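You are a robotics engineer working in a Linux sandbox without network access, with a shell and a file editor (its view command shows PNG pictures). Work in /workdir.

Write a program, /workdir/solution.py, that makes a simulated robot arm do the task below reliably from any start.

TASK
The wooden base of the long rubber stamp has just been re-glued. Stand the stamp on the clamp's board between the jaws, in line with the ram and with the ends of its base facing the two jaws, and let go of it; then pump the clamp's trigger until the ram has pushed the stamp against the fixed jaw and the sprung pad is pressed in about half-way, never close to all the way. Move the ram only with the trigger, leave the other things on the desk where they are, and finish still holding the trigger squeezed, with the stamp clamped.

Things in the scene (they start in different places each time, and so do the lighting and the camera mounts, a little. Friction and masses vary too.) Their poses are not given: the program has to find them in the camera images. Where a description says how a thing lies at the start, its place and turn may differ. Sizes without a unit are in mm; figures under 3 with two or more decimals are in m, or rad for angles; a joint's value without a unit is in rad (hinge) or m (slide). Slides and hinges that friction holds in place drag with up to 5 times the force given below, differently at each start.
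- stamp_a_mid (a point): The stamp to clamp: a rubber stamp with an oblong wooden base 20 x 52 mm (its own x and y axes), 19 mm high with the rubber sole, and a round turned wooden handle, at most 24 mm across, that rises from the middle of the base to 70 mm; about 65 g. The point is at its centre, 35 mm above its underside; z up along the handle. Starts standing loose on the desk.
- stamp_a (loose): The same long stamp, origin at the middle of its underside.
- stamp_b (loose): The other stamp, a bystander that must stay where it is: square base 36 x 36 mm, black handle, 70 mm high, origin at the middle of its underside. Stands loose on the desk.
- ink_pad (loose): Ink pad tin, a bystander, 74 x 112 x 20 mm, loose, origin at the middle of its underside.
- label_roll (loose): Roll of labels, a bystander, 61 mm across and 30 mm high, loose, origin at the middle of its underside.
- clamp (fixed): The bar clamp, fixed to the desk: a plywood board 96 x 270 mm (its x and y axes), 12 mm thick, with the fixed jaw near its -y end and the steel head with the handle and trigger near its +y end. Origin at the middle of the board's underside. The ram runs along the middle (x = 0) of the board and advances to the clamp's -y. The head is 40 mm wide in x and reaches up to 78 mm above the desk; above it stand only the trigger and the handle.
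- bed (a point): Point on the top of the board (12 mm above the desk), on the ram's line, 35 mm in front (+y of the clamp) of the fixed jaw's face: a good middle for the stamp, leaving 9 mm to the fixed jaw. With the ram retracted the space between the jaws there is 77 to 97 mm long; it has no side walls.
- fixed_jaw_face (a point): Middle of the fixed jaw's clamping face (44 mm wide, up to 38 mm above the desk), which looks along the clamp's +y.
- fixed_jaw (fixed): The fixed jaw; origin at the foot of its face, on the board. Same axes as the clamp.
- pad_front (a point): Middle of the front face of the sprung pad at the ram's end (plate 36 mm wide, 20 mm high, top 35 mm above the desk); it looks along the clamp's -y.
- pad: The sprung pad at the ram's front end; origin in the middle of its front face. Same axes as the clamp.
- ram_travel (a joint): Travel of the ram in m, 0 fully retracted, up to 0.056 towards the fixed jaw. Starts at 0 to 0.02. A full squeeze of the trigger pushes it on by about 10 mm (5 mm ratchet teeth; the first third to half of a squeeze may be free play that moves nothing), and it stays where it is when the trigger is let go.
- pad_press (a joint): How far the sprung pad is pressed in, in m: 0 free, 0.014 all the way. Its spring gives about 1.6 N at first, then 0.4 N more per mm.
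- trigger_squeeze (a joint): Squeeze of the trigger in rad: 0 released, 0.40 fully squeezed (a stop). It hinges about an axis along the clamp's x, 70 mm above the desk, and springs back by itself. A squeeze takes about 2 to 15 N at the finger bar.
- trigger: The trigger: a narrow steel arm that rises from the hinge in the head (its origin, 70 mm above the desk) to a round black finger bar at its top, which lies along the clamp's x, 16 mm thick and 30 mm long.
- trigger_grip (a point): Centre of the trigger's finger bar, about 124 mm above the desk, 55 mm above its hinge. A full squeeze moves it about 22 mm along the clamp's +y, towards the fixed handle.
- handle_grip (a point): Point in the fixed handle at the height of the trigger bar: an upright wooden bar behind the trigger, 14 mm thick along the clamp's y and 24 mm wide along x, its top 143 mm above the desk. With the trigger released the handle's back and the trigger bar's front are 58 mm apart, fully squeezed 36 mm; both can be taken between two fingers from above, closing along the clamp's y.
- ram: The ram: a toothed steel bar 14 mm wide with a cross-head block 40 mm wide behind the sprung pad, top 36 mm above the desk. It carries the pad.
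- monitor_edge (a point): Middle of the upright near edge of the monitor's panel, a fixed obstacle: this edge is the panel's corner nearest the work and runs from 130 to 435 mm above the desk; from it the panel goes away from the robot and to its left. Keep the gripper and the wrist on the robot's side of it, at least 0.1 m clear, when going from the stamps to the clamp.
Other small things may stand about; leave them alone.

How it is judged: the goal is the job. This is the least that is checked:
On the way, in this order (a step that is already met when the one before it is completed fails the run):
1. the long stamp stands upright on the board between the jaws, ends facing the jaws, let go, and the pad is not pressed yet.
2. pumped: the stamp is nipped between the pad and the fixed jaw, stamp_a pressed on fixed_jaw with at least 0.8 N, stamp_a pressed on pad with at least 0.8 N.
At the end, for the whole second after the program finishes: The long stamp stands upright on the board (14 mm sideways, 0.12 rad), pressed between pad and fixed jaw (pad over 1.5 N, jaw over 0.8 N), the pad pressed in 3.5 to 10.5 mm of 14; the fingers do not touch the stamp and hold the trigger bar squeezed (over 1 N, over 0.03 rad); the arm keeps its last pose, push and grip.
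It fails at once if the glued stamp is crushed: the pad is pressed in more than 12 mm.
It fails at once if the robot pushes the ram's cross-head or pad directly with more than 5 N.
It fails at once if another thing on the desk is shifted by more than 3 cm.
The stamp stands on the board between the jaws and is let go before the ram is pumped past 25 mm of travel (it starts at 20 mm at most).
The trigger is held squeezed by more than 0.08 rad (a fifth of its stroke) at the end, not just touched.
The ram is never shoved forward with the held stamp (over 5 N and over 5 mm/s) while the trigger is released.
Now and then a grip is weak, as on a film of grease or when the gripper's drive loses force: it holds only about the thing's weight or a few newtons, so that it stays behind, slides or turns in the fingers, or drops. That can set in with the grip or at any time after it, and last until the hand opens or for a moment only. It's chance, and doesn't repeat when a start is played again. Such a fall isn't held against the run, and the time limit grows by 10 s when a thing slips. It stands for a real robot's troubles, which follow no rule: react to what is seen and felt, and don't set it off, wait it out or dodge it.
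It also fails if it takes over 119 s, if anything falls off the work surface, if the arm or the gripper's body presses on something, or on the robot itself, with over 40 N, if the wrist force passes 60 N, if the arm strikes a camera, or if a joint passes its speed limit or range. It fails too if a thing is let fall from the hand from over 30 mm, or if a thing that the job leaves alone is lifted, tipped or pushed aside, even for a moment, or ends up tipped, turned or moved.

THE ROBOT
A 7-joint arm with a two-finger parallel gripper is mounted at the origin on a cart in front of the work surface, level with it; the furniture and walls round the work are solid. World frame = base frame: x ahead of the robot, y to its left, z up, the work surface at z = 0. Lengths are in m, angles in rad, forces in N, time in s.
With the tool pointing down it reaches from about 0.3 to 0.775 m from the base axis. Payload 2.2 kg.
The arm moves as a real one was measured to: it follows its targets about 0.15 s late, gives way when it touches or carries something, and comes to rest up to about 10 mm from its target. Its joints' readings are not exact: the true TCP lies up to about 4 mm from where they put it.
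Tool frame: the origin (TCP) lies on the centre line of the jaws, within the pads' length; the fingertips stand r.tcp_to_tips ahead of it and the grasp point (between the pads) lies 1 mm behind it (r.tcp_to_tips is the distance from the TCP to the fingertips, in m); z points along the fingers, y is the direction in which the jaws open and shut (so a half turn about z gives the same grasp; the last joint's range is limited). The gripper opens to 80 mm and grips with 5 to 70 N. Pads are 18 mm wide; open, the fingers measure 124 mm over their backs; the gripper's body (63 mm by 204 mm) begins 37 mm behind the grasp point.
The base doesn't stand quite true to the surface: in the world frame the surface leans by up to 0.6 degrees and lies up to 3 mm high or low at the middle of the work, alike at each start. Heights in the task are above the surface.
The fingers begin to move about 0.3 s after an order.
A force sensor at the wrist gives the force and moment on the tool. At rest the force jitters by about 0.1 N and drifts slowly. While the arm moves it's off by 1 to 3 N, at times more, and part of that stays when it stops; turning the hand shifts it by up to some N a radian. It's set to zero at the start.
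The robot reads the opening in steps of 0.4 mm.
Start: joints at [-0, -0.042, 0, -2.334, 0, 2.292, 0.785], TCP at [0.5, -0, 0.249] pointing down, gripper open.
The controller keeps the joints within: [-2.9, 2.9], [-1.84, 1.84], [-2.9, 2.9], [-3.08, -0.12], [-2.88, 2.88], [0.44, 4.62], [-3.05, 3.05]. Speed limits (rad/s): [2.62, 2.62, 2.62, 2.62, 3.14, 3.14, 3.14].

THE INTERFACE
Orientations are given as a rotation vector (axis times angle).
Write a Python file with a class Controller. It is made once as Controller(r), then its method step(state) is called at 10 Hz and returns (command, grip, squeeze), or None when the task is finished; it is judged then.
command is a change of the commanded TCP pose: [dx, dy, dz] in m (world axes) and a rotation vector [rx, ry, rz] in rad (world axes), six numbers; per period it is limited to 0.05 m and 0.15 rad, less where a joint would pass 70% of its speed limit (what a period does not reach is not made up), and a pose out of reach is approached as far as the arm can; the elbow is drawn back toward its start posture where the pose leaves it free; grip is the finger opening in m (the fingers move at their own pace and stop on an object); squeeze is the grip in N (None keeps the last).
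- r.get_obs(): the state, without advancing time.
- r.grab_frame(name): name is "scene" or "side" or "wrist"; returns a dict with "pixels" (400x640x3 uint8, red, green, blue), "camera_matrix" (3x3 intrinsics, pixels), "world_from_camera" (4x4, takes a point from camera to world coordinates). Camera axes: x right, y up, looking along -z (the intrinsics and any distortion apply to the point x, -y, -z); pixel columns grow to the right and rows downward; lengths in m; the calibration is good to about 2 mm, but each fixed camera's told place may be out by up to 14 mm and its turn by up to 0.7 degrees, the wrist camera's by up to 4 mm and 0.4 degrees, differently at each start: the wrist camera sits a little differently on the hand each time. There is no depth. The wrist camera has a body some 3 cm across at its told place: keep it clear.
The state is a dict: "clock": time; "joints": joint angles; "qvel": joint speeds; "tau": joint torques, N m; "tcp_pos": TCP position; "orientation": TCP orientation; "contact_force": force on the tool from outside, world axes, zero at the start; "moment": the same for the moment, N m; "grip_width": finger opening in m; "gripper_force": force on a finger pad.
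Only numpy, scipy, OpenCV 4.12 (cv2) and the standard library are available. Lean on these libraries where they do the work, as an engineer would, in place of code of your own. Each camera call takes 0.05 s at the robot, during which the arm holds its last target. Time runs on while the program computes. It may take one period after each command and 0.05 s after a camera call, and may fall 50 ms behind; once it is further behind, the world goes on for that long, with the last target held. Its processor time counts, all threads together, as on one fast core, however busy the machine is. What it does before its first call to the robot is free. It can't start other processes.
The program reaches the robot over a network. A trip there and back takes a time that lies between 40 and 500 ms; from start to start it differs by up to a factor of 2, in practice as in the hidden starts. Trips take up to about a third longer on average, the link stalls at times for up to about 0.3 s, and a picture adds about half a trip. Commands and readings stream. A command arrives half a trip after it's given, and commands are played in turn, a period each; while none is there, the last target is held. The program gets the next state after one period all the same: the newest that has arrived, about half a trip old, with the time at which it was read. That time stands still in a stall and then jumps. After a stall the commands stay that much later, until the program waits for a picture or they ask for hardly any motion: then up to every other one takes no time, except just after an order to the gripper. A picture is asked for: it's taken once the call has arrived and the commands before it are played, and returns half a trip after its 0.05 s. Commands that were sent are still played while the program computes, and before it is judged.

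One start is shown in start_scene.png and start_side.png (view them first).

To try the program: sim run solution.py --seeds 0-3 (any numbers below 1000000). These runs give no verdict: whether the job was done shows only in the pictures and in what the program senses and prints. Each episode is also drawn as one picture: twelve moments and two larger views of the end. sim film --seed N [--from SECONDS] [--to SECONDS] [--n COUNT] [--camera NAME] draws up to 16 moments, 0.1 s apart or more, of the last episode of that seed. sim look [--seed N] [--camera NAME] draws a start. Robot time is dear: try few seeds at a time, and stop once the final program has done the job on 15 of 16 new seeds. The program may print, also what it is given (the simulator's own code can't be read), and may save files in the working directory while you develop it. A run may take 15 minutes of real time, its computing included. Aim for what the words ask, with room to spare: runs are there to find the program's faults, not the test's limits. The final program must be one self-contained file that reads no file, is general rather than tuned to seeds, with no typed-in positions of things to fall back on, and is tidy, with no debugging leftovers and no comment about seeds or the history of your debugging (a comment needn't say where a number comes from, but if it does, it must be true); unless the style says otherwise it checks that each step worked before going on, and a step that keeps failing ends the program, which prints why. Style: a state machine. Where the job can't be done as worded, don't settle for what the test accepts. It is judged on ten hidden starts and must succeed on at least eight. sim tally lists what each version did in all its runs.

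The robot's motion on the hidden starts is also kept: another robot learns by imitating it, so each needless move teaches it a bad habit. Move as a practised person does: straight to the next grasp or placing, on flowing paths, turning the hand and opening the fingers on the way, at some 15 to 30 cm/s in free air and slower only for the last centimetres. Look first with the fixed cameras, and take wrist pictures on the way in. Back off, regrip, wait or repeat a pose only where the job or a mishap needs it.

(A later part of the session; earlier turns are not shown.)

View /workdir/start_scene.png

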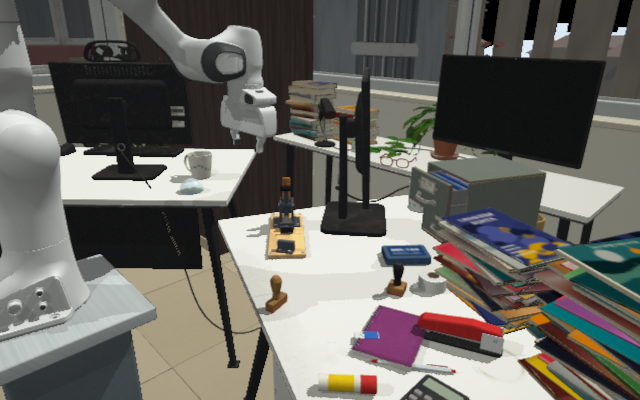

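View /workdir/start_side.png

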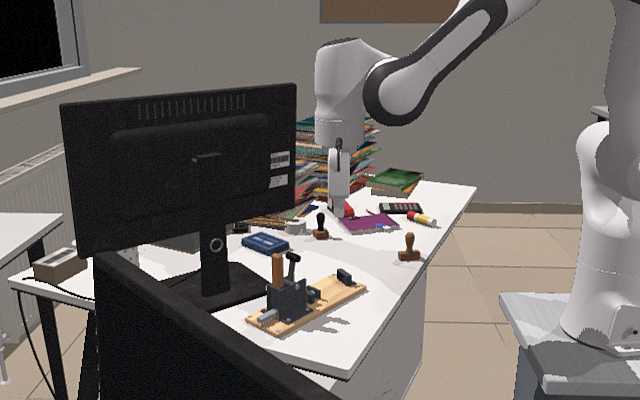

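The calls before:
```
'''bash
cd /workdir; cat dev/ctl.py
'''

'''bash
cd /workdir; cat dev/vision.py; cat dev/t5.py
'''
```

```text


# ---------------------------------------------------------------- the task
FREE_SPEED, NEAR_SPEED, TOUCH_SPEED = 0.28, 0.10, 0.015
CRUISE_HEIGHT = 100 * MM       # of the TCP; carries the stamp over the low things on the desk
LAG = 6                        # periods from a command until its result is read
SAG = 4 * MM                   # how far the arm drifts towards its base when it goes down
TRIM_LIMIT = np.array([.04, .04, .04, .3, .3, .3])
BUMP_FORCE = 18.0
GRASP_LOW, GRASP_HIGH = 49 * MM, 56 * MM               # of the TCP above the stamp's underside
HOVER = 58 * MM                # before the grasp, where the close picture is taken
STAMP_OPENING, STAMP_FORCE = 56 * MM, 30.0
HANDLE_BACK = 93 * MM          # in the clamp's y
TRIGGER_HEIGHT, TRIGGER_FORCE = 125 * MM, 30.0
# Spans are finger openings over the handle and the trigger.
SPAN_CLEAR = 66 * MM           # lets the trigger spring all the way back
SPAN_RELEASED = 58 * MM
SPAN_BITE = 54.5 * MM          # where the ram begins to move
SPAN_HELD = 52 * MM            # the widest that counts as squeezed
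SPAN_SQUEEZED = 35.5 * MM
STROKE, GEARING = 10 * MM, 0.55                        # ram travel per squeeze, and per finger travel
PRESS_LOW, PRESS_WANTED, PRESS_HIGH = 5 * MM, 7 * MM, 10.5 * MM
REGRASP_COST = 9.0
TRIES = 4
YAWS = np.radians(np.arange(-120, 181, 10.))
PITCHES = (0, -.25, .25, -.5, .5, -.75, .75, -1)
# Points on the monitor's panel, from where its edge is seen: the edge, the lower rim and the face.
PANEL = np.array([[-.008, -.008, z] for z in np.linspace(.13, .435, 12)] + [[d, d, .13] for d in (.015, .04, .08)]
                 + [[d, d, z] for d in (.05, .12) for z in (.2, .27, .34)])


class Mishap(Exception):
    """A step did not work: why, and the state that deals with it (None gives up)."""


class Controller:
    """A state machine. A state is a generator that yields once per period and returns the next state:

    survey -> approach -> grasp -> carry -> place -> reach_trigger -> pinch -> pump -> tighten -> hold

    A stamp that is lost or badly placed is found again by `search`."""

    def __init__(self, r):
        cv2.setNumThreads(1)
        self.r = r
        self.state = r.get_obs()
        self.goal = np.r_[self.state["tcp_pos"], 0, 0, 0]
        self.goals = deque([self.goal] * 2 * LAG, 2 * LAG)
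        self.targets = deque([(self.state["tcp_pos"], Rotation.from_rotvec(self.state["orientation"]))] * LAG, LAG)
        self.trim = np.zeros(6)
        self.free = True           # the hand leans on nothing
        self.held = None           # the stamp's pose in the tool frame, while it is held
        self.grip, self.force = 0.08, STAMP_FORCE
        self.mount = None          # the tool's pose in the wrist camera's frame
        self.machine = self.run()

    def step(self, state):
        self.state = state
        if next(self.machine, True):
            return None
        return self.command(), self.grip, self.force

    def run(self):
        state, failures = self.survey, Counter()
        while state:
            self.note(state.__name__)
            try:
                state = yield from state()
            except Mishap as mishap:
                why, remedy = mishap.args
                failures[state] += 1
                gave_up = remedy is None or failures[state] >= TRIES
                print(f"{state.__name__}: {why}; " + ("giving up" if gave_up else f"going to {remedy.__name__}"))
                state = None if gave_up else remedy

    # ---- moving and sensing

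    def command(self):
        """The step to the goal, trimmed by how far the arm stays off its targets where they stand still."""
        if self.free:
            position, turn = self.targets[0]
            off = np.r_[position - self.state["tcp_pos"],
                        (turn * Rotation.from_rotvec(self.state["orientation"]).inv()).as_rotvec()]
            motion = self.goal - self.goals[-LAG]
            pace = np.r_[motion[:3] / .008, [np.linalg.norm(motion[4:]) / .03] * 2, motion[3] / .03]
            gain = .25 / (1 + pace ** 2) / (1 + (np.linalg.norm(motion[:3]) / .07) ** 2)
            self.trim = (self.trim + gain * (off - self.trim)).clip(-TRIM_LIMIT, TRIM_LIMIT)
        position, turn = self.targets[-1]
        change = np.r_[self.goal[:3] + self.trim[:3] - position,
                       (Rotation.from_rotvec(self.trim[3:]) * attitude(self.goal) * turn.inv()).as_rotvec()]
        change /= max(1, np.linalg.norm(change[:3]) / .049, np.linalg.norm(change[3:]) / .149)
        self.targets.append((position + change[:3], Rotation.from_rotvec(change[3:]) * turn))
        self.goals.append(self.goal)
        return change

    def follow(self, poses):
        for self.goal in poses:
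            yield
            if np.linalg.norm(self.state["contact_force"]) > BUMP_FORCE:
                self.goal = self.goals[-LAG]
                raise Mishap("the hand met something", self.back_off)
            self.check_hold()

    def check_hold(self):
        """Keep track of where the held stamp last was, and notice when it is gone."""
        if self.held is None:
            return
        if self.state["grip_width"] < 10 * MM:
            raise Mishap("the stamp slipped out", self.search)
        if self.state["grip_width"] > 18 * MM:
            self.stamp[:2] = self.state["tcp_pos"][:2]

    def travel(self, end, obstacles):
        boxes = hand_boxes(max(self.state["grip_width"], self.grip), self.held)
        self.free = True
        path = plan(self.goal, end, boxes, obstacles, self.clamp[2] + CRUISE_HEIGHT)
        self.note('path', np.linalg.norm(np.diff(path[:, :3], axis=0), axis=1).sum(), np.linalg.norm(path[0, :3] - path[-1, :3]), path[:, 2].max(), *[Arm(path).clearance(boxes, q)[[0, 10, 20, 30, 40, 50, 59]] for q, _ in obstacles[2:3]], [Arm(path).clearance(boxes, q).min() for q, _ in obstacles])
        yield from self.follow(timed(path, FREE_SPEED))

    def descend(self, end, direction=-UP):
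        """Go in along a direction, lining up in the first half of the way."""
        u = np.linspace(1, 0, 30)[:, None]
        way = self.goal - end
        ahead = np.r_[direction * (way[:3] @ direction), 0, 0, 0]
        if (yield from self.wait(lambda: self.near_goal(.02), 2)) and abs(self.trim[:2]).max() < 2 * SAG:
            self.trim[:2] = SAG * unit(end[:2])
        yield from self.follow(timed(end + u * ahead + (2 * u - 1).clip(0) ** 2 * (way - ahead), NEAR_SPEED))

    def wait(self, done, seconds):
        for _ in range(round(seconds / PERIOD)):
            if done():
                return True
            yield
        return done()

    def near_goal(self, within):
        turn = (attitude(self.goal) * Rotation.from_rotvec(self.state["orientation"]).inv()).magnitude()
        return np.hypot(np.linalg.norm(self.state["tcp_pos"] - self.goal[:3]), .1 * turn) < within

    def look(self, name="wrist"):
        """A picture; for the wrist's, the tool's pose at that moment is kept too."""
        frame = self.r.grab_frame(name)
        self.state = self.r.get_obs()
        self.targets.extend([self.targets[-1]] * 3)
        self.goals.extend([self.goal] * 3)
        if name == "wrist":
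            if self.mount is None:
                self.mount = np.linalg.solve(frame["world_from_camera"], self.tool_now())
            self.tool = frame["world_from_camera"] @ self.mount
        return View(frame)

    def tool_now(self):
        return transform(self.state["tcp_pos"], Rotation.from_rotvec(self.state["orientation"]).as_matrix())

    def seen_fingers(self):
        return moved(fingers(self.state["grip_width"]), self.tool[:3, 3], self.tool[:3, :3])

    def check_clamp(self, wrist, others, remedy):
        """Bring the clamp's parameters up to date from a wrist view."""
        for reaches in ((32,), (96, 32)):
            clamp, share = refine_clamp(wrist, self.clamp, reaches, others)
            self.note(clamp - self.clamp, share)
            if share > .55:
                self.clamp = clamp
                return
        raise Mishap("the clamp is not seen clearly", remedy)

    # ---- places

    def obstacles(self, monitor_margin=.1):
        """The clamp's head, the other stamp, the monitor and the jaws, each as (points, margin to keep)."""
        head = np.vstack([box((-20, 20), (26, 63, 100), (78,)), box((-12, 12), (79, 93), (110, 143)),
                          box((-15, 15), (35, 50), (105, 132))])
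        jaws = box((-20, 0, 20), (-118, -104, self.clamp[RAM_Y] / MM - 20), (38,))
        head, jaws = (points @ yaw_matrix(self.clamp[YAW]).T + self.clamp[:3] for points in (head, jaws))
        other = self.other[:3] + turned((19, 25), (50, 12), (68, 10))[::3]
        return [(head, .032), (other, .03), (self.monitor + PANEL, monitor_margin), (jaws, .015)]

    def bed(self):
        """Where the stamp is to stand: a little in front of the fixed jaw."""
        return on_clamp(self.clamp, 0, self.clamp[JAW_Y] + 36 * MM, BOARD_TOP)

    def at_trigger(self, span, height=TRIGGER_HEIGHT):
        """The hand's pose with one finger at the handle's back and the camera on the side of the pad."""
        return np.r_[on_clamp(self.clamp, 0, HANDLE_BACK - span / 2, height), self.trigger_yaw(), 0, 0]

    def trigger_yaw(self):
        return wrapped(self.clamp[YAW] + np.pi - 1) + 1

    def stamp_obstacle(self):
        return np.vstack([v[::5] for _, v in stamp_model(self.stamp)]), .025

    def off_bed(self):
        return (self.stamp[:3] - self.bed()) @ yaw_matrix(self.clamp[YAW])

    def in_line(self):
        """Whether the stamp stands on the board between the jaws, its ends facing them."""
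        sideways, along, _ = self.off_bed()
        askew = wrapped(self.stamp[YAW] - self.clamp[YAW], np.pi)
        self.note('in line', sideways, along, askew)
        return stands(self.stamp) and abs(sideways) < 7 * MM and abs(along) < 35 * MM and abs(askew) < .17

    def awkwardness(self, poses):
        """A cost for poses of the open hand, in rad of turning: for lack of room and of joint range."""
        arm, boxes = Arm(poses), hand_boxes(STAMP_OPENING)
        cost = arm.strain()
        for points, margin in self.obstacles(.065):
            cost += 3 * (margin / (arm.clearance(boxes, points) + .002) - 1).clip(0) ** 1.5
        return cost

    def grasp_point(self, height):
        point = self.stamp[:3] + stamp_axes(self.stamp) @ [0, 0, height]
        return point if stands(self.stamp) else point + 4 * MM * UP

    def grasp_pose(self):
        """The best grasp with the placing that follows from it. A standing stamp's round handle can
        be taken from any side, the hand leaning only where the monitor leaves no room above it. A
        fallen stamp is taken aslant from its top end, so that it can be righted on the way."""
        if stands(self.stamp):
            poses = np.vstack([poses_at(self.grasp_point(height), YAWS, PITCHES) for height in (GRASP_LOW, GRASP_HIGH)])
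            lean = np.hypot(poses[:, 4], poses[:, 5])
            cost = .7 * (poses[:, 2] > poses[0, 2]) + (lean > 0) + 2.5 * lean
        else:
            x, y, _ = stamp_axes(self.stamp)[:, 2]
            yaw = np.arctan2(y, x)
            poses = np.r_[poses_at(self.grasp_point(GRASP_LOW), [yaw - np.pi, yaw + np.pi], (-.75, -.55)),
                          poses_at(self.grasp_point(GRASP_LOW), [yaw], (.6, .4))]
            cost = np.array([0, .5, 0, .5, 1.5, 2])
        to_stamp = stamp_axes(self.stamp).T
        cost += np.maximum(self.awkwardness(poses), self.awkwardness(backed_off(poses, HOVER)))
        cost += abs(poses[:, 3] - self.goal[3])
        best = np.argsort(cost)[:80]
        poses, cost = poses[best], cost[best]
        _, placing_cost = self.placings((poses[:, :3] - self.stamp[:3]) @ to_stamp.T,
                                        Rotation.from_matrix(to_stamp) * attitude(poses), poses[:, 3])
        return poses[(cost + placing_cost.min(0)).argmin()]

    def placings(self, positions, turns, yaws):
        """For grasps given in the stamp's frame, with the hand now at `yaws`: the hand's poses that
        stand the stamp on the bed, and their costs. Standing it in line, either way round, is
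        cheapest; standing it askew, to take it afresh, is for when the arm cannot do that."""
        options, costs = [], []
        for eighths in range(8):
            turn = Rotation.from_euler("z", self.clamp[YAW] + eighths * np.pi / 4)
            poses = np.c_[self.bed() + turn.apply(positions), yaw_and_lean(turn * turns * DOWN)]
            poses[:, 3] = wrapped(poses[:, 3] - .8) + .8
            options.append(poses)
            costs.append(self.awkwardness(poses) + abs(poses[:, 3] - yaws) + abs(poses[:, 3] - self.trigger_yaw())
                         + REGRASP_COST * (eighths % 4 > 0))
        return np.array(options), np.array(costs)

    def placing_pose(self):
        tool = np.linalg.inv(self.held)
        poses, costs = self.placings(tool[None, :3, 3], Rotation.from_matrix(tool[None, :3, :3]), self.goal[3])
        return poses[costs.argmin(), 0]

    def surroundings(self):
        """What a wrist view shows apart from the long stamp."""
        return clamp_model(self.clamp) + stamp_model(self.other, OTHER_STAMP) + self.seen_fingers()

    # ---- states: the stamp

    def survey(self):
        """Find everything from where the arm stands."""
        yield
        fixed = [self.look("scene"), self.look("side")]
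        wrist = self.look()
        self.clamp, share = find_clamp(fixed)
        if share < .5:
            raise Mishap("the clamp was not found", self.survey)
        closer, share = refine_clamp(wrist, self.clamp, (80, 32))
        self.note(self.clamp[:4], closer, share)
        if share > .6:
            for view in fixed:
                view.shift += view.project(self.clamp[:3]) - view.project(closer[:3])
            self.clamp = closer
        self.first_views = fixed
        self.monitor = find_monitor_edge(fixed)
        self.stamp, quality = find_standing(fixed, LONG_STAMP, clamp_model(self.clamp))
        self.other, _ = find_standing(fixed, OTHER_STAMP, clamp_model(self.clamp) + stamp_model(self.stamp))
        self.note(self.monitor, self.other[:2], _, self.stamp, quality)
        if quality < .8:
            raise Mishap("the long stamp was not found", self.survey)
        return self.approach

    def approach(self):
        """Go over the stamp and look at it from close by."""
        self.grip = STAMP_OPENING
        pose = self.grasp_pose()
        self.grasp_height = (pose[:3] - self.stamp[:3]) @ stamp_axes(self.stamp)[:, 2]
        yield from self.travel(backed_off(pose, HOVER), [*self.obstacles(), self.stamp_obstacle()])
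        wrist = self.look()
        stamp, share = refine_stamp(wrist, self.stamp, 75, (-.4, 0, .4), self.surroundings())
        self.note(stamp, share, self.goal, ('draw', stamp_model(stamp) + self.seen_fingers()))
        if share < .5:
            raise Mishap("the stamp is not where it was expected", self.search)
        self.stamp = stamp
        return self.grasp

    def grasp(self):
        yield from self.descend(np.r_[self.grasp_point(self.grasp_height), self.goal[3:]], attitude(self.goal).apply(UP))
        if not (yield from self.wait(lambda: self.near_goal(.012), 2)):
            raise Mishap("the hand did not get down to the stamp", self.search)
        self.grip = 0.0
        yield from self.wait(lambda: self.state["gripper_force"] > 5 or self.state["grip_width"] < 23 * MM, 2)
        self.note(self.state["tcp_pos"] - self.goal[:3], self.state["grip_width"])
        if not 12 * MM < self.state["grip_width"] < 28 * MM:
            raise Mishap("the fingers did not close on the handle", self.search)
        self.held = np.linalg.solve(self.tool_now(), transform(self.stamp[:3], stamp_axes(self.stamp)))
        self.held[1, 3] = -self.grasp_height * self.held[1, 2]      # the fingers have centred the handle
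        return self.carry

    def carry(self):
        """Bring the stamp over the bed, and see how it lies in the hand and where the bed is."""
        yield from self.travel(self.placing_pose() + [0, 0, .05, 0, 0, 0], self.obstacles())
        wrist = self.look()
        self.check_hold()
        expected = stamp_parameters(self.tool @ self.held)
        hand = self.seen_fingers()
        self.check_clamp(wrist, hand + stamp_model(expected), self.carry)
        stamp, share = refine_held(wrist, expected, self.tool[:3, 1], hand + clamp_model(self.clamp))
        self.note(stamp - expected, share, self.state["grip_width"], ('draw', hand + stamp_model(stamp) + clamp_model(self.clamp)))
        if share > .55:
            self.held = np.linalg.solve(self.tool, transform(stamp[:3], stamp_axes(stamp)))
        if np.linalg.norm(self.placing_pose()[3:] - self.goal[3:]) > .3:
            raise Mishap("the stamp has turned in the fingers", self.carry)
        return self.place

    def place(self):
        """Lower the stamp until the board is felt, then let go."""
        pose = self.placing_pose()
        yield from self.descend(pose)
        unloaded = self.state["contact_force"][2]
        while self.state["contact_force"][2] < unloaded + 2.5 and self.goal[2] > pose[2] - .025:
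            yield from self.follow([self.goal - [0, 0, TOUCH_SPEED * PERIOD, 0, 0, 0]])
            unloaded = min(unloaded, self.state["contact_force"][2])
        self.note(self.state["tcp_pos"] - pose[:3], self.goal[2] - pose[2], self.state["contact_force"][2], unloaded)
        if self.state["tcp_pos"][2] > pose[2] + .017:
            raise Mishap("the stamp came down on something", self.carry)
        self.stamp = stamp_parameters(transform(pose[:3], attitude(pose).as_matrix()) @ self.held) * [1, 1, 1, 1, 0, 0]
        self.held, self.free, self.grip = None, False, STAMP_OPENING
        self.goal = np.r_[self.goal[:2], self.state["tcp_pos"][2], self.goal[3:]]
        self.trim[2] = -3 * MM
        if not (yield from self.wait(lambda: self.state["grip_width"] > 28 * MM, 3)):
            raise Mishap("the fingers do not open", None)
        return self.reach_trigger if self.in_line() else self.approach

    def back_off(self):
        """After a bump, go back the way the hand came and start afresh."""
        for self.goal in timed(np.array(self.goals)[LAG::-1], NEAR_SPEED):
            yield
        yield from self.wait(lambda: self.near_goal(.01), 1)
        return self.search if self.held is None else self.carry

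    def search(self):
        """Look for the stamp from above where it was last, or else where the fixed views have changed."""
        self.held, self.grip = None, STAMP_OPENING
        poses = np.vstack([poses_at([*self.stamp[:2] - back * unit(self.stamp[:2]), .17], YAWS) for back in (0, .04, .08, .12)])
        cost = self.awkwardness(poses) + abs(poses[:, 3] - self.goal[3]) + 25 * np.linalg.norm(poses[:, :2] - self.stamp[:2], axis=1)
        yield from self.travel(poses[cost.argmin()], [*self.obstacles(.06), self.stamp_obstacle()])
        yield from self.wait(lambda: self.near_goal(.01), 1)
        stamp, share = find_loose(self.look(), self.clamp, self.surroundings())
        self.note(stamp if share else 0, share, ('draw', stamp_model(stamp) if share else []))
        if share < .55:
            views = [self.look("scene"), self.look("side")]
            for view, first in zip(views, self.first_views):
                view.shift = first.shift
            change = wood_map(views) - .7 * wood_map(self.first_views)
            self.stamp = np.r_[peaks(change, 1)[0][1], 0, 0, 0]
            raise Mishap("the stamp is not in the wrist's view", self.search)
        self.stamp = stamp
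        return self.reach_trigger if self.in_line() else self.approach

    # ---- states: the trigger

    def reach_trigger(self):
        """Go over the trigger; from there, check how the stamp stands."""
        self.grip = 0.08
        yield from self.travel(self.at_trigger(SPAN_RELEASED, .18), [*self.obstacles(.06), self.stamp_obstacle()])
        wrist = self.look()
        self.check_clamp(wrist, self.seen_fingers() + stamp_model(self.stamp), self.reach_trigger)
        self.stamp, share = refine_stamp(wrist, self.stamp, 24, (-.2, 0, .2), self.surroundings())
        self.note(share, ('draw', stamp_model(self.stamp) + clamp_model(self.clamp)))
        if share < .5 or not self.in_line():
            raise Mishap("the stamp does not stand in line between the jaws", self.search)
        return self.pinch

    def pinch(self):
        """Lower the fingers over the handle and the trigger."""
        yield from self.descend(self.at_trigger(SPAN_RELEASED))
        self.grip, self.force = SPAN_CLEAR, TRIGGER_FORCE
        if not (yield from self.wait(lambda: self.near_goal(.007), 2)):
            raise Mishap("the hand did not get down to the trigger", self.back_off)
        self.seat = self.goal
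        return self.pump

    def move_trigger(self, span):
        """Bring the fingers to a span, the hand following so that one finger stays at the handle.
        The fingers start later than the arm, so their order goes one period ahead."""
        self.free = False
        count = 1 + round(abs(span - self.grip) / (7 * MM))
        spans = np.linspace(self.grip, span, count + 1)
        for self.grip, reached in zip([*spans[1:], span], spans):
            shift = (SPAN_RELEASED - np.clip(reached, SPAN_SQUEEZED, SPAN_RELEASED + 3 * MM)) / 2
            self.goal = self.seat + np.r_[yaw_matrix(self.clamp[YAW]) @ [0, shift, 0], 0, 0, 0]
            yield

    def read_ram(self, most):
        """See how far the ram has come; returns how far it went on."""
        for _ in range(TRIES):
            wrist = self.look()
            self.clamp[SQUEEZE] = max(SPAN_RELEASED - self.state["grip_width"], 0) / (55 * MM)
            clamp, share = measure_ram(wrist, self.clamp, most, self.off_bed()[0], self.seen_fingers())
            self.note(self.state["grip_width"], self.state["gripper_force"], self.state["contact_force"], 'ram', clamp[RAM_Y], 'press', clamp[PRESS], 'geom', nip_y(clamp, self.off_bed()[0]) - clamp[RAM_Y], share, ('draw', ram_model(clamp)))
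            if share > .5:
                advance, self.clamp = self.clamp[RAM_Y] - clamp[RAM_Y], clamp
                return advance
        raise Mishap("the pad cannot be seen", None)

    def still_to_go(self):
        """The ram's travel to the wanted press: from the pad once it gives, before that from the gap."""
        p = self.clamp
        if p[PRESS] > MM:
            return PRESS_WANTED - p[PRESS]
        beyond_nip = nip_y(p, self.off_bed()[0]) - p[RAM_Y]
        if beyond_nip > 6 * MM:
            raise Mishap("the pad does not meet the stamp", None)
        return PRESS_WANTED - min(beyond_nip, 0)

    def pump(self):
        """Full squeezes, for as long as one cannot press the pad in far."""
        while self.still_to_go() > STROKE + 4 * MM:
            yield from self.move_trigger(SPAN_SQUEEZED - 1.5 * MM)
            yield
            yield from self.move_trigger(SPAN_CLEAR)
            if self.read_ram(STROKE + 4 * MM) < 2 * MM:
                raise Mishap("the squeeze did not push the ram on", self.pump)
        return self.tighten

    def tighten(self):
        """Squeeze only as far as the pad needs, and look at it before letting the trigger go again."""
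        span, advance, closed = SPAN_BITE, 0, True
        while closed and span > SPAN_SQUEEZED:
            push = self.still_to_go()
            span = np.clip(span - push / GEARING, SPAN_SQUEEZED, SPAN_HELD)
            yield from self.move_trigger(span - .5 * MM)
            closed = yield from self.wait(lambda: self.state["grip_width"] < span + MM, 2)
            advance += self.read_ram(np.clip(push, 0, STROKE) + 4 * MM)
            if self.clamp[PRESS] > PRESS_HIGH:
                raise Mishap("the pad is pressed in too far", None)
            if closed and self.clamp[PRESS] > PRESS_LOW:
                return self.hold
        yield from self.move_trigger(SPAN_CLEAR)
        if not closed or advance < 2 * MM:
            raise Mishap("the squeeze did not press the pad in", self.tighten)
        return self.tighten

    def hold(self):
        firm = yield from self.wait(
            lambda: self.state["gripper_force"] > 1.5 and self.state["grip_width"] < SPAN_HELD + MM, 1)
        self.note(self.state["grip_width"], self.state["gripper_force"])
        if not firm:
            yield from self.move_trigger(SPAN_CLEAR)
            raise Mishap("the trigger is not held", self.tighten)
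        print(f"clamped: pad pressed in {self.clamp[PRESS] / MM:.1f} mm, "
              f"trigger held at {self.clamp[SQUEEZE]:.2f} rad with {self.state['gripper_force']:.0f} N")
        return None
```

```text
from collections import Counter, deque

import cv2
import numpy as np
from scipy.ndimage import maximum_filter
from scipy.optimize import least_squares
from scipy.spatial.distance import cdist
from scipy.spatial.transform import Rotation

MM = 1e-3
UP = np.array([0, 0, 1.])

# ---------------------------------------------------------------- shape models
# A model is a list of convex parts, each (material, vertices). A material's look is
# (log R/G, log G/B) relative to the white desk, which shadows hardly change.
DESK, BOARD, STEEL, WOOD, GRIP, BLACK, HIDDEN = range(7)
LOOK = np.float32([[0, 0], [.17, .42], [-.05, -.05], [.36, .42], [.50, .60], [0, 0], [0, 0]])


def box(x, y, z):
    """Corners of a box given by three ranges in mm."""
    return MM * np.array([[a, b, c] for a in x for b in y for c in z], float)


def turned(*profile):
    """Points on a solid of revolution about z, from (height, radius) pairs in mm."""
    a = np.linspace(0, 2 * np.pi, 16, endpoint=False)
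    return MM * np.vstack([np.c_[r * np.cos(a), r * np.sin(a), np.full_like(a, z)] for z, r in profile])


def yaw_matrix(yaw):
    c, s = np.cos(yaw), np.sin(yaw)
    return np.array([[c, -s, 0], [s, c, 0], [0, 0, 1]])


def yaw_and_lean(turns):
    """Rotations split into a yaw followed by a lean, the x and y of a rotation vector."""
    up = turns.apply(UP)
    lean = np.cross(UP, up) / np.sinc(np.arccos(up[:, 2:].clip(-.99, 1)) / np.pi)
    return np.c_[(Rotation.from_rotvec(-lean) * turns).as_rotvec()[:, 2], lean[:, :2]]


def transform(position, rotation):
    return np.block([[rotation, np.reshape(position, (3, 1))], [np.zeros(3), 1]])


def moved(parts, position, rotation=np.eye(3)):
    return [(m, v @ rotation.T + position) for m, v in parts]


# The sizes are those of the visible outlines, a little inside the parts' rounded edges.
BOARD_TOP = 12 * MM
PAD_STANDOFF = 21.4 * MM       # from the cross-head's front to the free pad's front
CLAMP_FRAME = [(BOARD, box((-48, 48), (-135, 135), (2.5, 9.5))),
               (STEEL, box((-38.7, 38.7), (27.3, 100.4), (12, 15.2))),
               (STEEL, box((-19.5, 19.5), (27.3, 100), (12, 77.2))),
               (GRIP, np.vstack([box((-11.5, 11.5), (83, 90), (77, 140)), box((-8.5, 8.5), (80, 93), (77, 140))]))]
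TRIGGER_BAR = [(BLACK, turned((-14.3, 7.5), (14.3, 7.5))[:, [2, 0, 1]])]
JAW = [(STEEL, box((-21.7, 21.7), (-11.6, 0), (12, 37))), (STEEL, box((-21.7, 21.7), (-24.4, -11.6), (12, 15.5)))]
RAM = [(STEEL, box((-19.2, 19.2), (0, 8.7), (14, 35.2))), (STEEL, box((-6.6, 6.6), (8, 125), (17.3, 28.7)))]
PAD = [(STEEL, box((-17.3, 17.3), (0, 4.8), (15, 34.2))), (STEEL, box((-7, 7), (4, 16), (19, 29)))]
HANDLE = [turned((19, 8.5), (23, 8), (27, 6.5)),
          turned((27, 6.5), (52, 11.3), (58, 12), (63, 10.7), (67.5, 7.5), (70, 2.5))]
LONG_STAMP = [(WOOD, box((-9.7, 9.7), (-25.7, 25.7), (1, 18.5)))] + [(WOOD, v) for v in HANDLE]
OTHER_STAMP = [(WOOD, box((-18, 18), (-18, 18), (1, 18.5)))] + [(BLACK, v) for v in HANDLE]

# The clamp's parameters: x, y, z and yaw; then, in its own frame, the y and the yaw of the fixed
# jaw's face (it is mounted askew), the y of the cross-head's front, the pad's press and the squeeze.
YAW, JAW_Y, JAW_YAW, RAM_Y, PRESS, SQUEEZE = range(3, 9)
CLAMP_INNARDS = (-.108, -.3, .003, 0, 0)


def ram_model(p):
    parts = moved(RAM, [0, p[RAM_Y], 0]) + moved(PAD, [0, p[RAM_Y] - PAD_STANDOFF + p[PRESS], 0])
    return moved(parts, p[:3], yaw_matrix(p[YAW]))


def frame_model(p):
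    lean = p[SQUEEZE] - 0.2
    parts = (CLAMP_FRAME + moved(JAW, [0, p[JAW_Y], 0], yaw_matrix(p[JAW_YAW]))
             + moved(TRIGGER_BAR, MM * np.array([0, 54 + 55 * np.sin(lean), 70 + 55 * np.cos(lean)])))
    return moved(parts, p[:3], yaw_matrix(p[YAW]))


def clamp_model(p):
    return frame_model(p) + ram_model(p)


def on_clamp(p, x, y, z):
    return p[:3] + yaw_matrix(p[YAW]) @ [x, y, z]


def nip_y(p, stamp_x):
    """The y of the cross-head's front at which the pad just nips the stamp against the jaw:
    a corner of the 52 mm base meets the askew face, and the faces lie just outside their outlines."""
    return p[JAW_Y] + stamp_x * np.tan(p[JAW_YAW]) + 10 * MM * abs(np.tan(p[JAW_YAW])) + 53.3 * MM + PAD_STANDOFF


def stamp_axes(p):
    """A stamp's parameters are x, y, z of the middle of its underside, its yaw, and its lean as a
    rotation vector (x, y) in its own frame."""
    return yaw_matrix(p[YAW]) @ cv2.Rodrigues(np.array([p[4], p[5], 0.]))[0]


def stamp_parameters(pose):
    yaw, *lean = yaw_and_lean(Rotation.from_matrix(pose[None, :3, :3]))[0]
    return np.r_[pose[:3, 3], yaw, lean @ yaw_matrix(yaw)[:2, :2]]


def stands(p):
    return np.hypot(p[4], p[5]) < .3


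def stamp_model(p, shape=LONG_STAMP):
    return moved(shape, p[:3], stamp_axes(p))


# ---------------------------------------------------------------- vision
class View:
    """One picture with its calibration."""

    def __init__(self, frame):
        self.K = np.array(frame["camera_matrix"], float)
        self.axes = frame["world_from_camera"][:3, :3] * [1, -1, -1]
        self.eye = frame["world_from_camera"][:3, 3].copy()
        self.shift = np.zeros(2)           # correction of the told calibration, pixels
        log = cv2.log(cv2.GaussianBlur(np.float32(frame["pixels"]), (0, 0), 0.7) + 8)
        self.colour = cv2.transform(log, np.float32([[1, -1, 0], [0, 1, -1]]))
        self.light = log[..., 1].copy()
        self.size = self.light.shape

    def project(self, points):
        q = (points - self.eye) @ self.axes @ self.K.T
        return q[..., :2] / np.maximum(q[..., 2:], 0.01) + self.shift

    def on_level(self, pixel, z):
        ray = self.axes @ np.linalg.solve(self.K, np.r_[pixel - self.shift, 1])
        return self.eye + ray * (z - self.eye[2]) / ray[2]

    def render(self, parts, corner=(0, 0), size=None, scale=1):
        """Picture of the parts' materials, nearer parts over farther ones."""
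        labels = np.zeros(size or self.size, np.uint8)
        if parts:
            vertices = np.vstack([v for _, v in parts])
            first = np.cumsum([0] + [len(v) for _, v in parts])
            pixels = np.int32((self.project(vertices) - corner) * (16 / scale))
            distance = np.add.reduceat(np.linalg.norm(vertices - self.eye, axis=1), first[:-1]) / np.diff(first)
            for i in np.argsort(-distance - [m == BOARD for m, _ in parts]):
                cv2.fillConvexPoly(labels, cv2.convexHull(pixels[first[i]:first[i + 1]]), parts[i][0], cv2.LINE_8, 4)
        return labels


def sample(image, pixels):
    return cv2.remap(image, np.float32(pixels), None, cv2.INTER_LINEAR, borderMode=cv2.BORDER_REPLICATE)


def match(view, parts, reach, others=(), scale=1):
    """Slide the parts' picture by up to `reach` pixels: the best correlation and its shift."""
    uv = view.project(np.vstack([v for _, v in parts]))
    lo = np.maximum(uv.min(0) - 4 * scale, 0).astype(int)
    columns, rows = (np.minimum(uv.max(0) + 4 * scale, view.size[::-1]).astype(int) - lo) // scale
    if min(columns, rows) < 10:
        return 0.0, np.zeros(2)
    template = LOOK.take(view.render([*parts, *others], lo, (rows, columns), scale), axis=0)
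    steps = reach // scale
    window = cv2.warpAffine(view.colour, np.c_[scale * np.eye(2), lo - steps * scale],
                            (columns + 2 * steps, rows + 2 * steps), flags=cv2.WARP_INVERSE_MAP,
                            borderMode=cv2.BORDER_REPLICATE)
    _, score, _, at = cv2.minMaxLoc(cv2.matchTemplate(window.clip(-.2, .8), template, cv2.TM_CCOEFF_NORMED))
    return score * (template.std() > .02), scale * (np.array(at, float) - steps)


def find_edges(view, parts, others, reach):
    """Search across the parts' visible outlines for the colour step that belongs there.

    Returns, per outline point, the two vertices it lies between and how far along, its normal,
    the pixel at which the step was found, and whether one was found at all."""
    labels = view.render([*parts, *others])
    uv = view.project(np.vstack([v for _, v in parts]))
    ends, first = [], 0
    for m, v in parts:
        hull = first + cv2.convexHull(np.float32(uv[first:first + len(v)]), returnPoints=False).ravel()
        ends.append(np.c_[hull, np.roll(hull, -1), np.full(len(hull), m)])
        first += len(v)
    ends = np.vstack(ends)
    count = np.ceil(np.linalg.norm(uv[ends[:, 1]] - uv[ends[:, 0]], axis=1) / 4).astype(int).clip(0, 60)
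    a, b, inner = np.repeat(ends, count, axis=0).T
    t = np.concatenate([(np.arange(n) + .5) / n for n in count if n] + [[]])[:, None]
    at, along = uv[a] * (1 - t) + uv[b] * t, uv[b] - uv[a]
    normal = along[:, ::-1] * [1, -1] / np.linalg.norm(along, axis=1, keepdims=True)

    def label(offset):
        u, v = np.rint(at + offset * normal).astype(int).T
        return labels[v.clip(0, view.size[0] - 1), u.clip(0, view.size[1] - 1)]

    outer = label(2)
    step = LOOK[outer] - LOOK[inner]
    size = np.linalg.norm(step, axis=1)
    seen = ((label(-1) == inner) & (outer != HIDDEN) & (label(3.5) == outer) & (size > .15)
            & (at > 4).all(1) & (at < np.array(view.size[::-1]) - 5).all(1))
    a, b, t, at, normal, step, size = (x[seen] for x in (a, b, t, at, normal, step, size))
    if not len(a):
        return a, b, t, normal, at, np.zeros(0, bool)
    offsets = np.arange(-reach - 2, reach + 3.)
    profile = np.einsum("nlc,nc->nl", sample(view.colour, at[:, None] + offsets[:, None] * normal[:, None]),
                        step / size[:, None] ** 2)
    rise = profile[:, 2:] - profile[:, :-2]
    k = 1 + (rise[:, 1:-1] * np.exp(-.5 * (offsets[2:-2] / reach) ** 2)).argmax(1)
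    left, peak, right = (rise[np.arange(len(k)), k + i] for i in (-1, 0, 1))
    offset = offsets[k + 1] + (.5 * (right - left) / np.maximum(2 * peak - left - right, 1e-3)).clip(-1, 1)
    return a, b, t, normal, at + offset[:, None] * normal, peak > .17


def fit(model, guess, spread, views, slack, reaches, others=()):
    """Fit a model's parameters to the outlines in several views.

    `spread` is the doubt in each guessed parameter (0 fixes it) and `slack` the doubt in each
    view's calibration, in pixels. Returns the parameters and, per view, the share of the
    outline that was found in its place; the views' calibration is corrected."""
    guess, spread = np.array(guess, float), np.array(spread, float)
    free = np.flatnonzero(spread)
    told = [view.shift.copy() for view in views]

    def unpack(x):
        p = guess.copy()
        p[free] += x[:len(free)] * spread[free]
        for i, view in enumerate(views):
            view.shift = told[i] + slack[i] * x[len(free) + 2 * i:][:2]
        return p

    def misses(x):
        vertices = np.vstack([v for _, v in model(unpack(x))])
        result = []
        for view, (a, b, t, normal, at, found) in zip(views, edges):
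            uv = view.project(vertices)
            result.append(((uv[a] * (1 - t) + uv[b] * t - at) * normal).sum(1)[found])
        return result

    def residuals(x, scale):
        miss = np.concatenate(misses(x))
        return np.r_[.5 * np.sign(miss) * scale * np.sqrt(np.log1p((miss / scale) ** 2)), x]

    x = np.zeros(len(free) + 2 * len(views))
    for reach in reaches:
        parts = model(unpack(x))
        edges = [find_edges(view, parts, others, reach) for view in views]
        x = least_squares(residuals, x, args=(max(reach / 4, .8),), method="lm", ftol=1e-3, xtol=1e-3).x
    shares = [np.sum(abs(miss) < 1.5) / max(len(e[0]), 36) for miss, e in zip(misses(x), edges)]
    return unpack(x), shares


GRID_STEP = 4 * MM
GRID = np.dstack(np.meshgrid(np.arange(.25, .78, GRID_STEP), np.arange(-.62, .40, GRID_STEP), [0.]))


def on_grid(view, image, offset):
    """What the picture shows at `offset` from every point of the desk within reach."""
    return sample(image, view.project(GRID + offset))


def peaks(score, count):
    """The highest local maxima of a map over the desk, as (score, place)."""
    at = np.argwhere(score == maximum_filter(score, 9))
    best = at[np.argsort(-score[at[:, 0], at[:, 1]])[:count]]
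    return [(score[i, j], GRID[i, j]) for i, j in best]


def likeness(view, material, tolerance=.45):
    """0 to 1 per pixel: how much it has the material's colour, taking the brightest parts as white."""
    light = view.light[::4, ::4]
    white = np.median(view.colour[::4, ::4][light >= np.percentile(light, 90)], axis=0)
    strength, hue = cv2.cartToPolar(white[1] - view.colour[..., 1], white[0] - view.colour[..., 0])
    off = abs(hue - np.float32(np.pi + np.arctan2(*LOOK[material])))
    return ((strength - .08) / .25).clip(0, 1) * ((tolerance - off) / .2).clip(0, 1)


def locate(views, pixels, guess):
    """The point at the guess's height that best explains one pixel in each view."""
    def miss(xy):
        return np.concatenate([view.project(np.r_[xy, guess[2]]) - uv for view, uv in zip(views, pixels)])
    return np.r_[least_squares(miss, guess[:2], method="lm").x, guess[2]]


def find_clamp(fixed):
    """The clamp's parameters from the fixed views, and the share of its outline found."""
    yellow = sum(on_grid(view, likeness(view, BOARD, .65), [0, 0, BOARD_TOP]) for view in fixed)[::2, ::2]
    around = np.dstack(np.meshgrid(*2 * [np.arange(-21, 22) * 2 * GRID_STEP], [0.]))
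    options = []
    for yaw in np.arange(-np.pi, np.pi, np.pi / 20):
        x, y, _ = np.moveaxis(around @ yaw_matrix(yaw), 2, 0) / MM
        outside = np.maximum(abs(x) - 48, abs(y) - 135)
        head = (abs(x) < 30) & (y > 10) & (y < 110)
        bare, rest = (outside < 0) & ~head, head | (outside > 4) & (outside < 24)
        response = cv2.filter2D(yellow, -1, np.float32(bare / bare.sum() - rest / rest.sum()))
        at = np.unravel_index(response.argmax(), response.shape)
        options.append((response[at], np.r_[GRID[::2, ::2][at], yaw, CLAMP_INNARDS]))
    guesses = [p for _, p in sorted(options, key=lambda option: -option[0])[:16]]
    matches = [[match(view, clamp_model(p), 24, scale=2) for view in fixed] for p in guesses]
    for best in np.argsort([-sum(score for score, _ in m) for m in matches])[:4]:
        for view, (_, shift) in zip(fixed, matches[best]):
            view.shift = shift
        p, shares = fit(clamp_model, guesses[best], [0, 0, 0, .1, 0, 0, .008, 0, 0], fixed, [4, 4], (6, 4, 2))
        if max(shares) > .65:
            break
    pixels = [view.project(p[:3]) for view in fixed]
    for view in fixed:
        view.shift = np.zeros(2)
    p[:3] = locate(fixed, pixels, p[:3])
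    for view, uv in zip(fixed, pixels):
        view.shift = uv - view.project(p[:3])
    return p, max(shares)


def slid(view, p, parts, shift):
    """The parameters of a model moved level so that its picture moves by `shift` pixels."""
    middle = np.vstack([v for _, v in parts]).mean(0)
    seen = np.clip(view.project(middle), 0, view.size[::-1])
    return np.r_[p[:3] + view.on_level(seen + shift, middle[2]) - view.on_level(seen, middle[2]), p[3:]]


def refine_clamp(wrist, p, reaches, others=()):
    """The clamp's parameters from a wrist view, and the share of its outline found."""
    for reach in reaches:
        parts = clamp_model(p)
        p = slid(wrist, p, parts, match(wrist, parts, reach, others, scale=4)[1])
    spread = [.005, .005, .002, .03, .003, .05, .006, 0, 0]
    p, (share,) = fit(clamp_model, p, spread, [wrist], [0], (12, 6, 3), others)
    return p, share


def fit_stamp(wrist, p, others):
    lean = 0 if stands(p) else .08
    p, (share,) = fit(stamp_model, p, [.005, .005, .002, .2, lean, lean], [wrist], [0], (10, 5, 3), others)
    return p, share


def refine_stamp(wrist, p, reach, turns, others=()):
    """The long stamp's parameters from a wrist view, and the share of its outline found."""
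    for reach in (reach, 15):
        guesses = [p + [0, 0, 0, turn, 0, 0] for turn in turns]
        matches = [match(wrist, stamp_model(q), reach, others, scale=3) for q in guesses]
        best = np.argmax([score for score, _ in matches])
        p = slid(wrist, guesses[best], stamp_model(p), matches[best][1])
    return fit_stamp(wrist, p, others)


def new_wood(view, others):
    """0 to 1 per pixel: how much it looks like a stamp's wood, where the known parts do not."""
    known = view.render(others)
    red, wood = view.colour[..., 0], likeness(view, WOOD)
    board = known == BOARD
    if board.any():
        wood = np.where(cv2.dilate(np.uint8(board), None), wood * ((red - np.median(red[board]) - .03) / .08).clip(0, 1), wood)
    return np.where(cv2.dilate(known, None, iterations=2) > STEEL, np.float32(.2), wood)


def find_standing(views, shape, others):
    """A standing stamp's parameters and how well it matches, from the fixed views."""
    score = 0
    for view in views:
        handle = wood = new_wood(view, others)
        if shape is OTHER_STAMP:
            dark = ((np.percentile(view.light[::4, ::4], 90) - view.light - .3) / .6).clip(0, 1) * (1 - wood)
            handle = np.float32(np.where(view.render(others), .2, dark))
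        side = 22 * MM * view.axes[:, 0]
        stem = sum(on_grid(view, handle, [0, 0, z]) for z in (.036, .048, .06)) / 3
        flanks = sum(on_grid(view, handle, offset) for offset in (side + [0, 0, .055], [0, 0, .055] - side, [0, 0, .09]))
        base = sum(on_grid(view, wood, s * .4 * side + [0, 0, .008]) for s in (-1, 1)) / 2
        score = score + maximum_filter(stem + .6 * base - .3 * flanks, 3)

    def rated(strength, place, yaw):
        p = np.r_[place, yaw, 0, 0]
        scores, shifts = zip(*(match(view, stamp_model(p, shape), 5, others) for view in views))
        return np.mean(scores) + .3 * strength, strength, p, shifts

    options = sorted((rated(*peak, yaw) for peak in peaks(score, 6) for yaw in (0, np.pi / 2)), key=lambda o: -o[0])
    _, strength, p, _ = options[0]
    yaws = np.arange(0, np.pi, np.pi / 12) if shape is LONG_STAMP else (0, np.pi / 4)
    quality, _, p, shifts = max((rated(strength, p[:3], yaw) for yaw in yaws), key=lambda o: o[0])
    p[:3] = locate(views, [view.project(p[:3]) + shift for view, shift in zip(views, shifts)], p[:3])
    return p, quality


def find_loose(wrist, clamp, others):
    """The long stamp's parameters and the share of its outline found, wherever it is in a wrist
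    view: standing, or lying on a side or an end of its base, on the desk or on the board."""
    wood = cv2.GaussianBlur(new_wood(wrist, others)[::4, ::4], (0, 0), 6)
    spots = sorted(np.argwhere(wood == maximum_filter(wood, 15)), key=lambda at: -wood[tuple(at)])[:2]
    postures = [(0, (0, 0), 12), (.01, (0, 1.52), 24), (.0245, (1.22, 0), 24)]   # height, lean, yaws to try
    best = None, 0.0
    for row, column in spots:
        for height, lean, count in postures:
            guesses = []
            for yaw in np.arange(count) * np.pi / 12:
                p = np.r_[0, 0, clamp[2] + height, yaw, lean]
                middle = stamp_axes(p) @ [0, 0, .028]
                p[:2] = (wrist.on_level(4. * np.array([column, row]), p[2] + middle[2]) - middle)[:2]
                x, y, _ = abs((p[:3] - clamp[:3]) @ yaw_matrix(clamp[YAW]))
                p[2] += BOARD_TOP * (x < 48 * MM and y < 135 * MM)
                score, shift = match(wrist, stamp_model(p), 21, others, scale=3)
                guesses.append((score, slid(wrist, p, stamp_model(p), shift)))
            guesses.sort(key=lambda guess: -guess[0])
            best = max([best] + [fit_stamp(wrist, p, others) for _, p in guesses[:2]], key=lambda result: result[1])
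        if best[1] > .75:
            break
    return best


def wood_map(views):
    """How much each point of the desk looks like wood in the fixed views."""
    return cv2.GaussianBlur(sum(on_grid(view, likeness(view, WOOD), [0, 0, .012]) for view in views), (0, 0), 4)


def find_monitor_edge(views):
    """Where the panel's near edge stands: an upright dark line, lighter to a side and above."""
    score = 0
    for view in views:
        light = np.minimum(view.light, np.percentile(view.light[::4, ::4], 50))
        side = 16 * MM * view.axes[:, 0]
        left, line, right = (np.array([on_grid(view, light, s * side + [0, 0, z]) for z in np.linspace(.15, .42, 6)])
                             for s in (-1, 0, 1))
        score = score + (np.maximum(left, right) - line).clip(0, .5).mean(0)
        score = score + .5 * (on_grid(view, light, [0, 0, .46]) - line[-1]).clip(0, .5)
    return GRID[np.unravel_index(cv2.blur(score, (3, 3)).argmax(), score.shape)]


def refine_held(wrist, p, closing, others):
    """The parameters of the stamp in the hand, and the share of its outline found. If it is not
    as it was taken, it is sought turned about its handle and swung about the `closing` axis."""
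    def attempt(guess, lean):
        q, (share,) = fit(stamp_model, guess, [.003, .003, .003, .1, lean, lean], [wrist], [0], (10, 5, 3), others)
        return q, share

    best = attempt(p, .02)
    if best[1] < .65:
        grasp = p[:3] + stamp_axes(p) @ [0, 0, .052]
        guesses = []
        for turn in np.arange(-5, 7) * np.pi / 12:
            for swing in (0, -.2, .2, -.4, .4):
                for slide in (0, .009):
                    q = np.r_[grasp, p[YAW] + turn, swing * (closing @ yaw_matrix(p[YAW] + turn))[:2]]
                    q[:3] -= stamp_axes(q) @ [0, 0, .052 + slide]
                    guesses.append(q)
        guesses.sort(key=lambda q: -match(wrist, stamp_model(q), 6, others, scale=3)[0])
        other = max((attempt(q, .1) for q in guesses[:8]), key=lambda result: result[1])
        if other[1] > .75:
            return other
    return best


def measure_ram(wrist, p, most, stamp_x, others):
    """The clamp's parameters as seen from the trigger, the ram having gone on by `most` at
    most, and the share of the ram's and the pad's outline found."""
    def advanced(by):
        q = p.copy()
        q[RAM_Y] -= by
        q[PRESS] = np.clip(p[PRESS] + by if p[PRESS] > MM else nip_y(p, stamp_x) - q[RAM_Y], 0, .014)
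        return q

    p, _ = fit(frame_model, p, [.003, .003, .002, .01, 0, 0, 0, 0, 0], [wrist], [0], (6, 3),
               ram_model(advanced(most / 2)) + others)
    options = [advanced(by) for by in np.arange(0, most + MM, 1.5 * MM)]
    spot = wrist.project(np.vstack([v for q in (options[0], options[-1]) for _, v in ram_model(q)[::2]]))
    corner = np.maximum(spot.min(0) - 6, 0).astype(int)
    yellow = wrist.colour[corner[1]:int(spot[:, 1].max()) + 6, corner[0]:int(spot[:, 0].max()) + 6, 1]
    p = max(options, key=lambda q: np.corrcoef(
        LOOK[wrist.render(clamp_model(q), corner, yellow.shape), 1].ravel(), yellow.ravel())[0, 1])
    stamp = np.r_[on_clamp(p, stamp_x, p[RAM_Y] - PAD_STANDOFF + p[PRESS] - 26 * MM, BOARD_TOP), p[YAW], 0, 0]
    p, (share,) = fit(ram_model, p, [.001, 0, 0, 0, 0, 0, .003, .003, 0], [wrist], [0], (6, 3, 2),
                      frame_model(p) + stamp_model(stamp))
    return p, share
import sys,time; sys.path.insert(0,'dev')
from u import *
exec(''.join(open(f'dev/{n}.py').read() for n in('vision','motion','ctl')))
class R:
    def __init__(s,d): s.d=d
    def get_obs(s): return s.d['obs']
    def grab_frame(s,n): return s.d[n]
Controller.note=lambda s,*a: None
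for s in map(int,sys.argv[1:] or range(40)):
    c=Controller(R(pickle.load(open(f'data/s{s}.pkl','rb'))))
    try: list(c.survey())
    except Mishap as e: print(s,e); continue
    t0=time.process_time(); g=c.grasp_pose(); t1=time.process_time()
    c.held=np.linalg.solve(transform(g[:3],attitude(g).as_matrix()),transform(c.stamp[:3],stamp_axes(c.stamp))); c.goal=g; p=c.placing_pose()
    ob=c.obstacles(); cl=lambda P,h=None:[int(1000*Arm(np.atleast_2d(P)).clearance(hand_boxes(.056 if h is None else .022,h),q).min()) for q,_ in ob]
    st=np.r_[.5,0,.249,0,0,0]; t2=time.process_time()
    P=plan(st,backed_off(g,HOVER),hand_boxes(.056),ob,.1); t3=time.process_time(); Q=plan(g,p+[0,0,.05,0,0,0],hand_boxes(.022,c.held),ob,.1)
    L=lambda P:'%.2f/%.2f z%.2f'%(np.linalg.norm(np.diff(P[:,:3],axis=0),axis=1).sum(),np.linalg.norm(P[0,:3]-P[-1,:3]),P[:,2].max())
    print(s,'d%.3f'%np.linalg.norm(c.stamp[:2]-c.monitor[:2]),'g',np.degrees([g[3],g[5]*np.cos(g[3])-g[4]*np.sin(g[3])]).round(),np.round([Arm(np.array([g,p])).bend,Arm(np.array([g,p])).twist],1).ravel(),cl(g),'p',np.degrees([p[3]-c.clamp[3],wrapped(p[3]-g[3]+c.stamp[3]-c.clamp[3],np.pi)]).round(),cl(p),'app',L(P),cl(P),'carry',L(Q),cl(Q,c.held),'trig',cl(c.at_trigger(.036))[2],'t %.2f %.2f'%(t1-t0,t3-t2))
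    if 0:
        B=hand_boxes(.022,c.held)
        for q in Q[:30:2]: print(q.round(3),[int(1000*Arm(q[None]).clearance(B[i:i+1],ob[1][0])[0]) for i in range(6)],cl(q,c.held))
```

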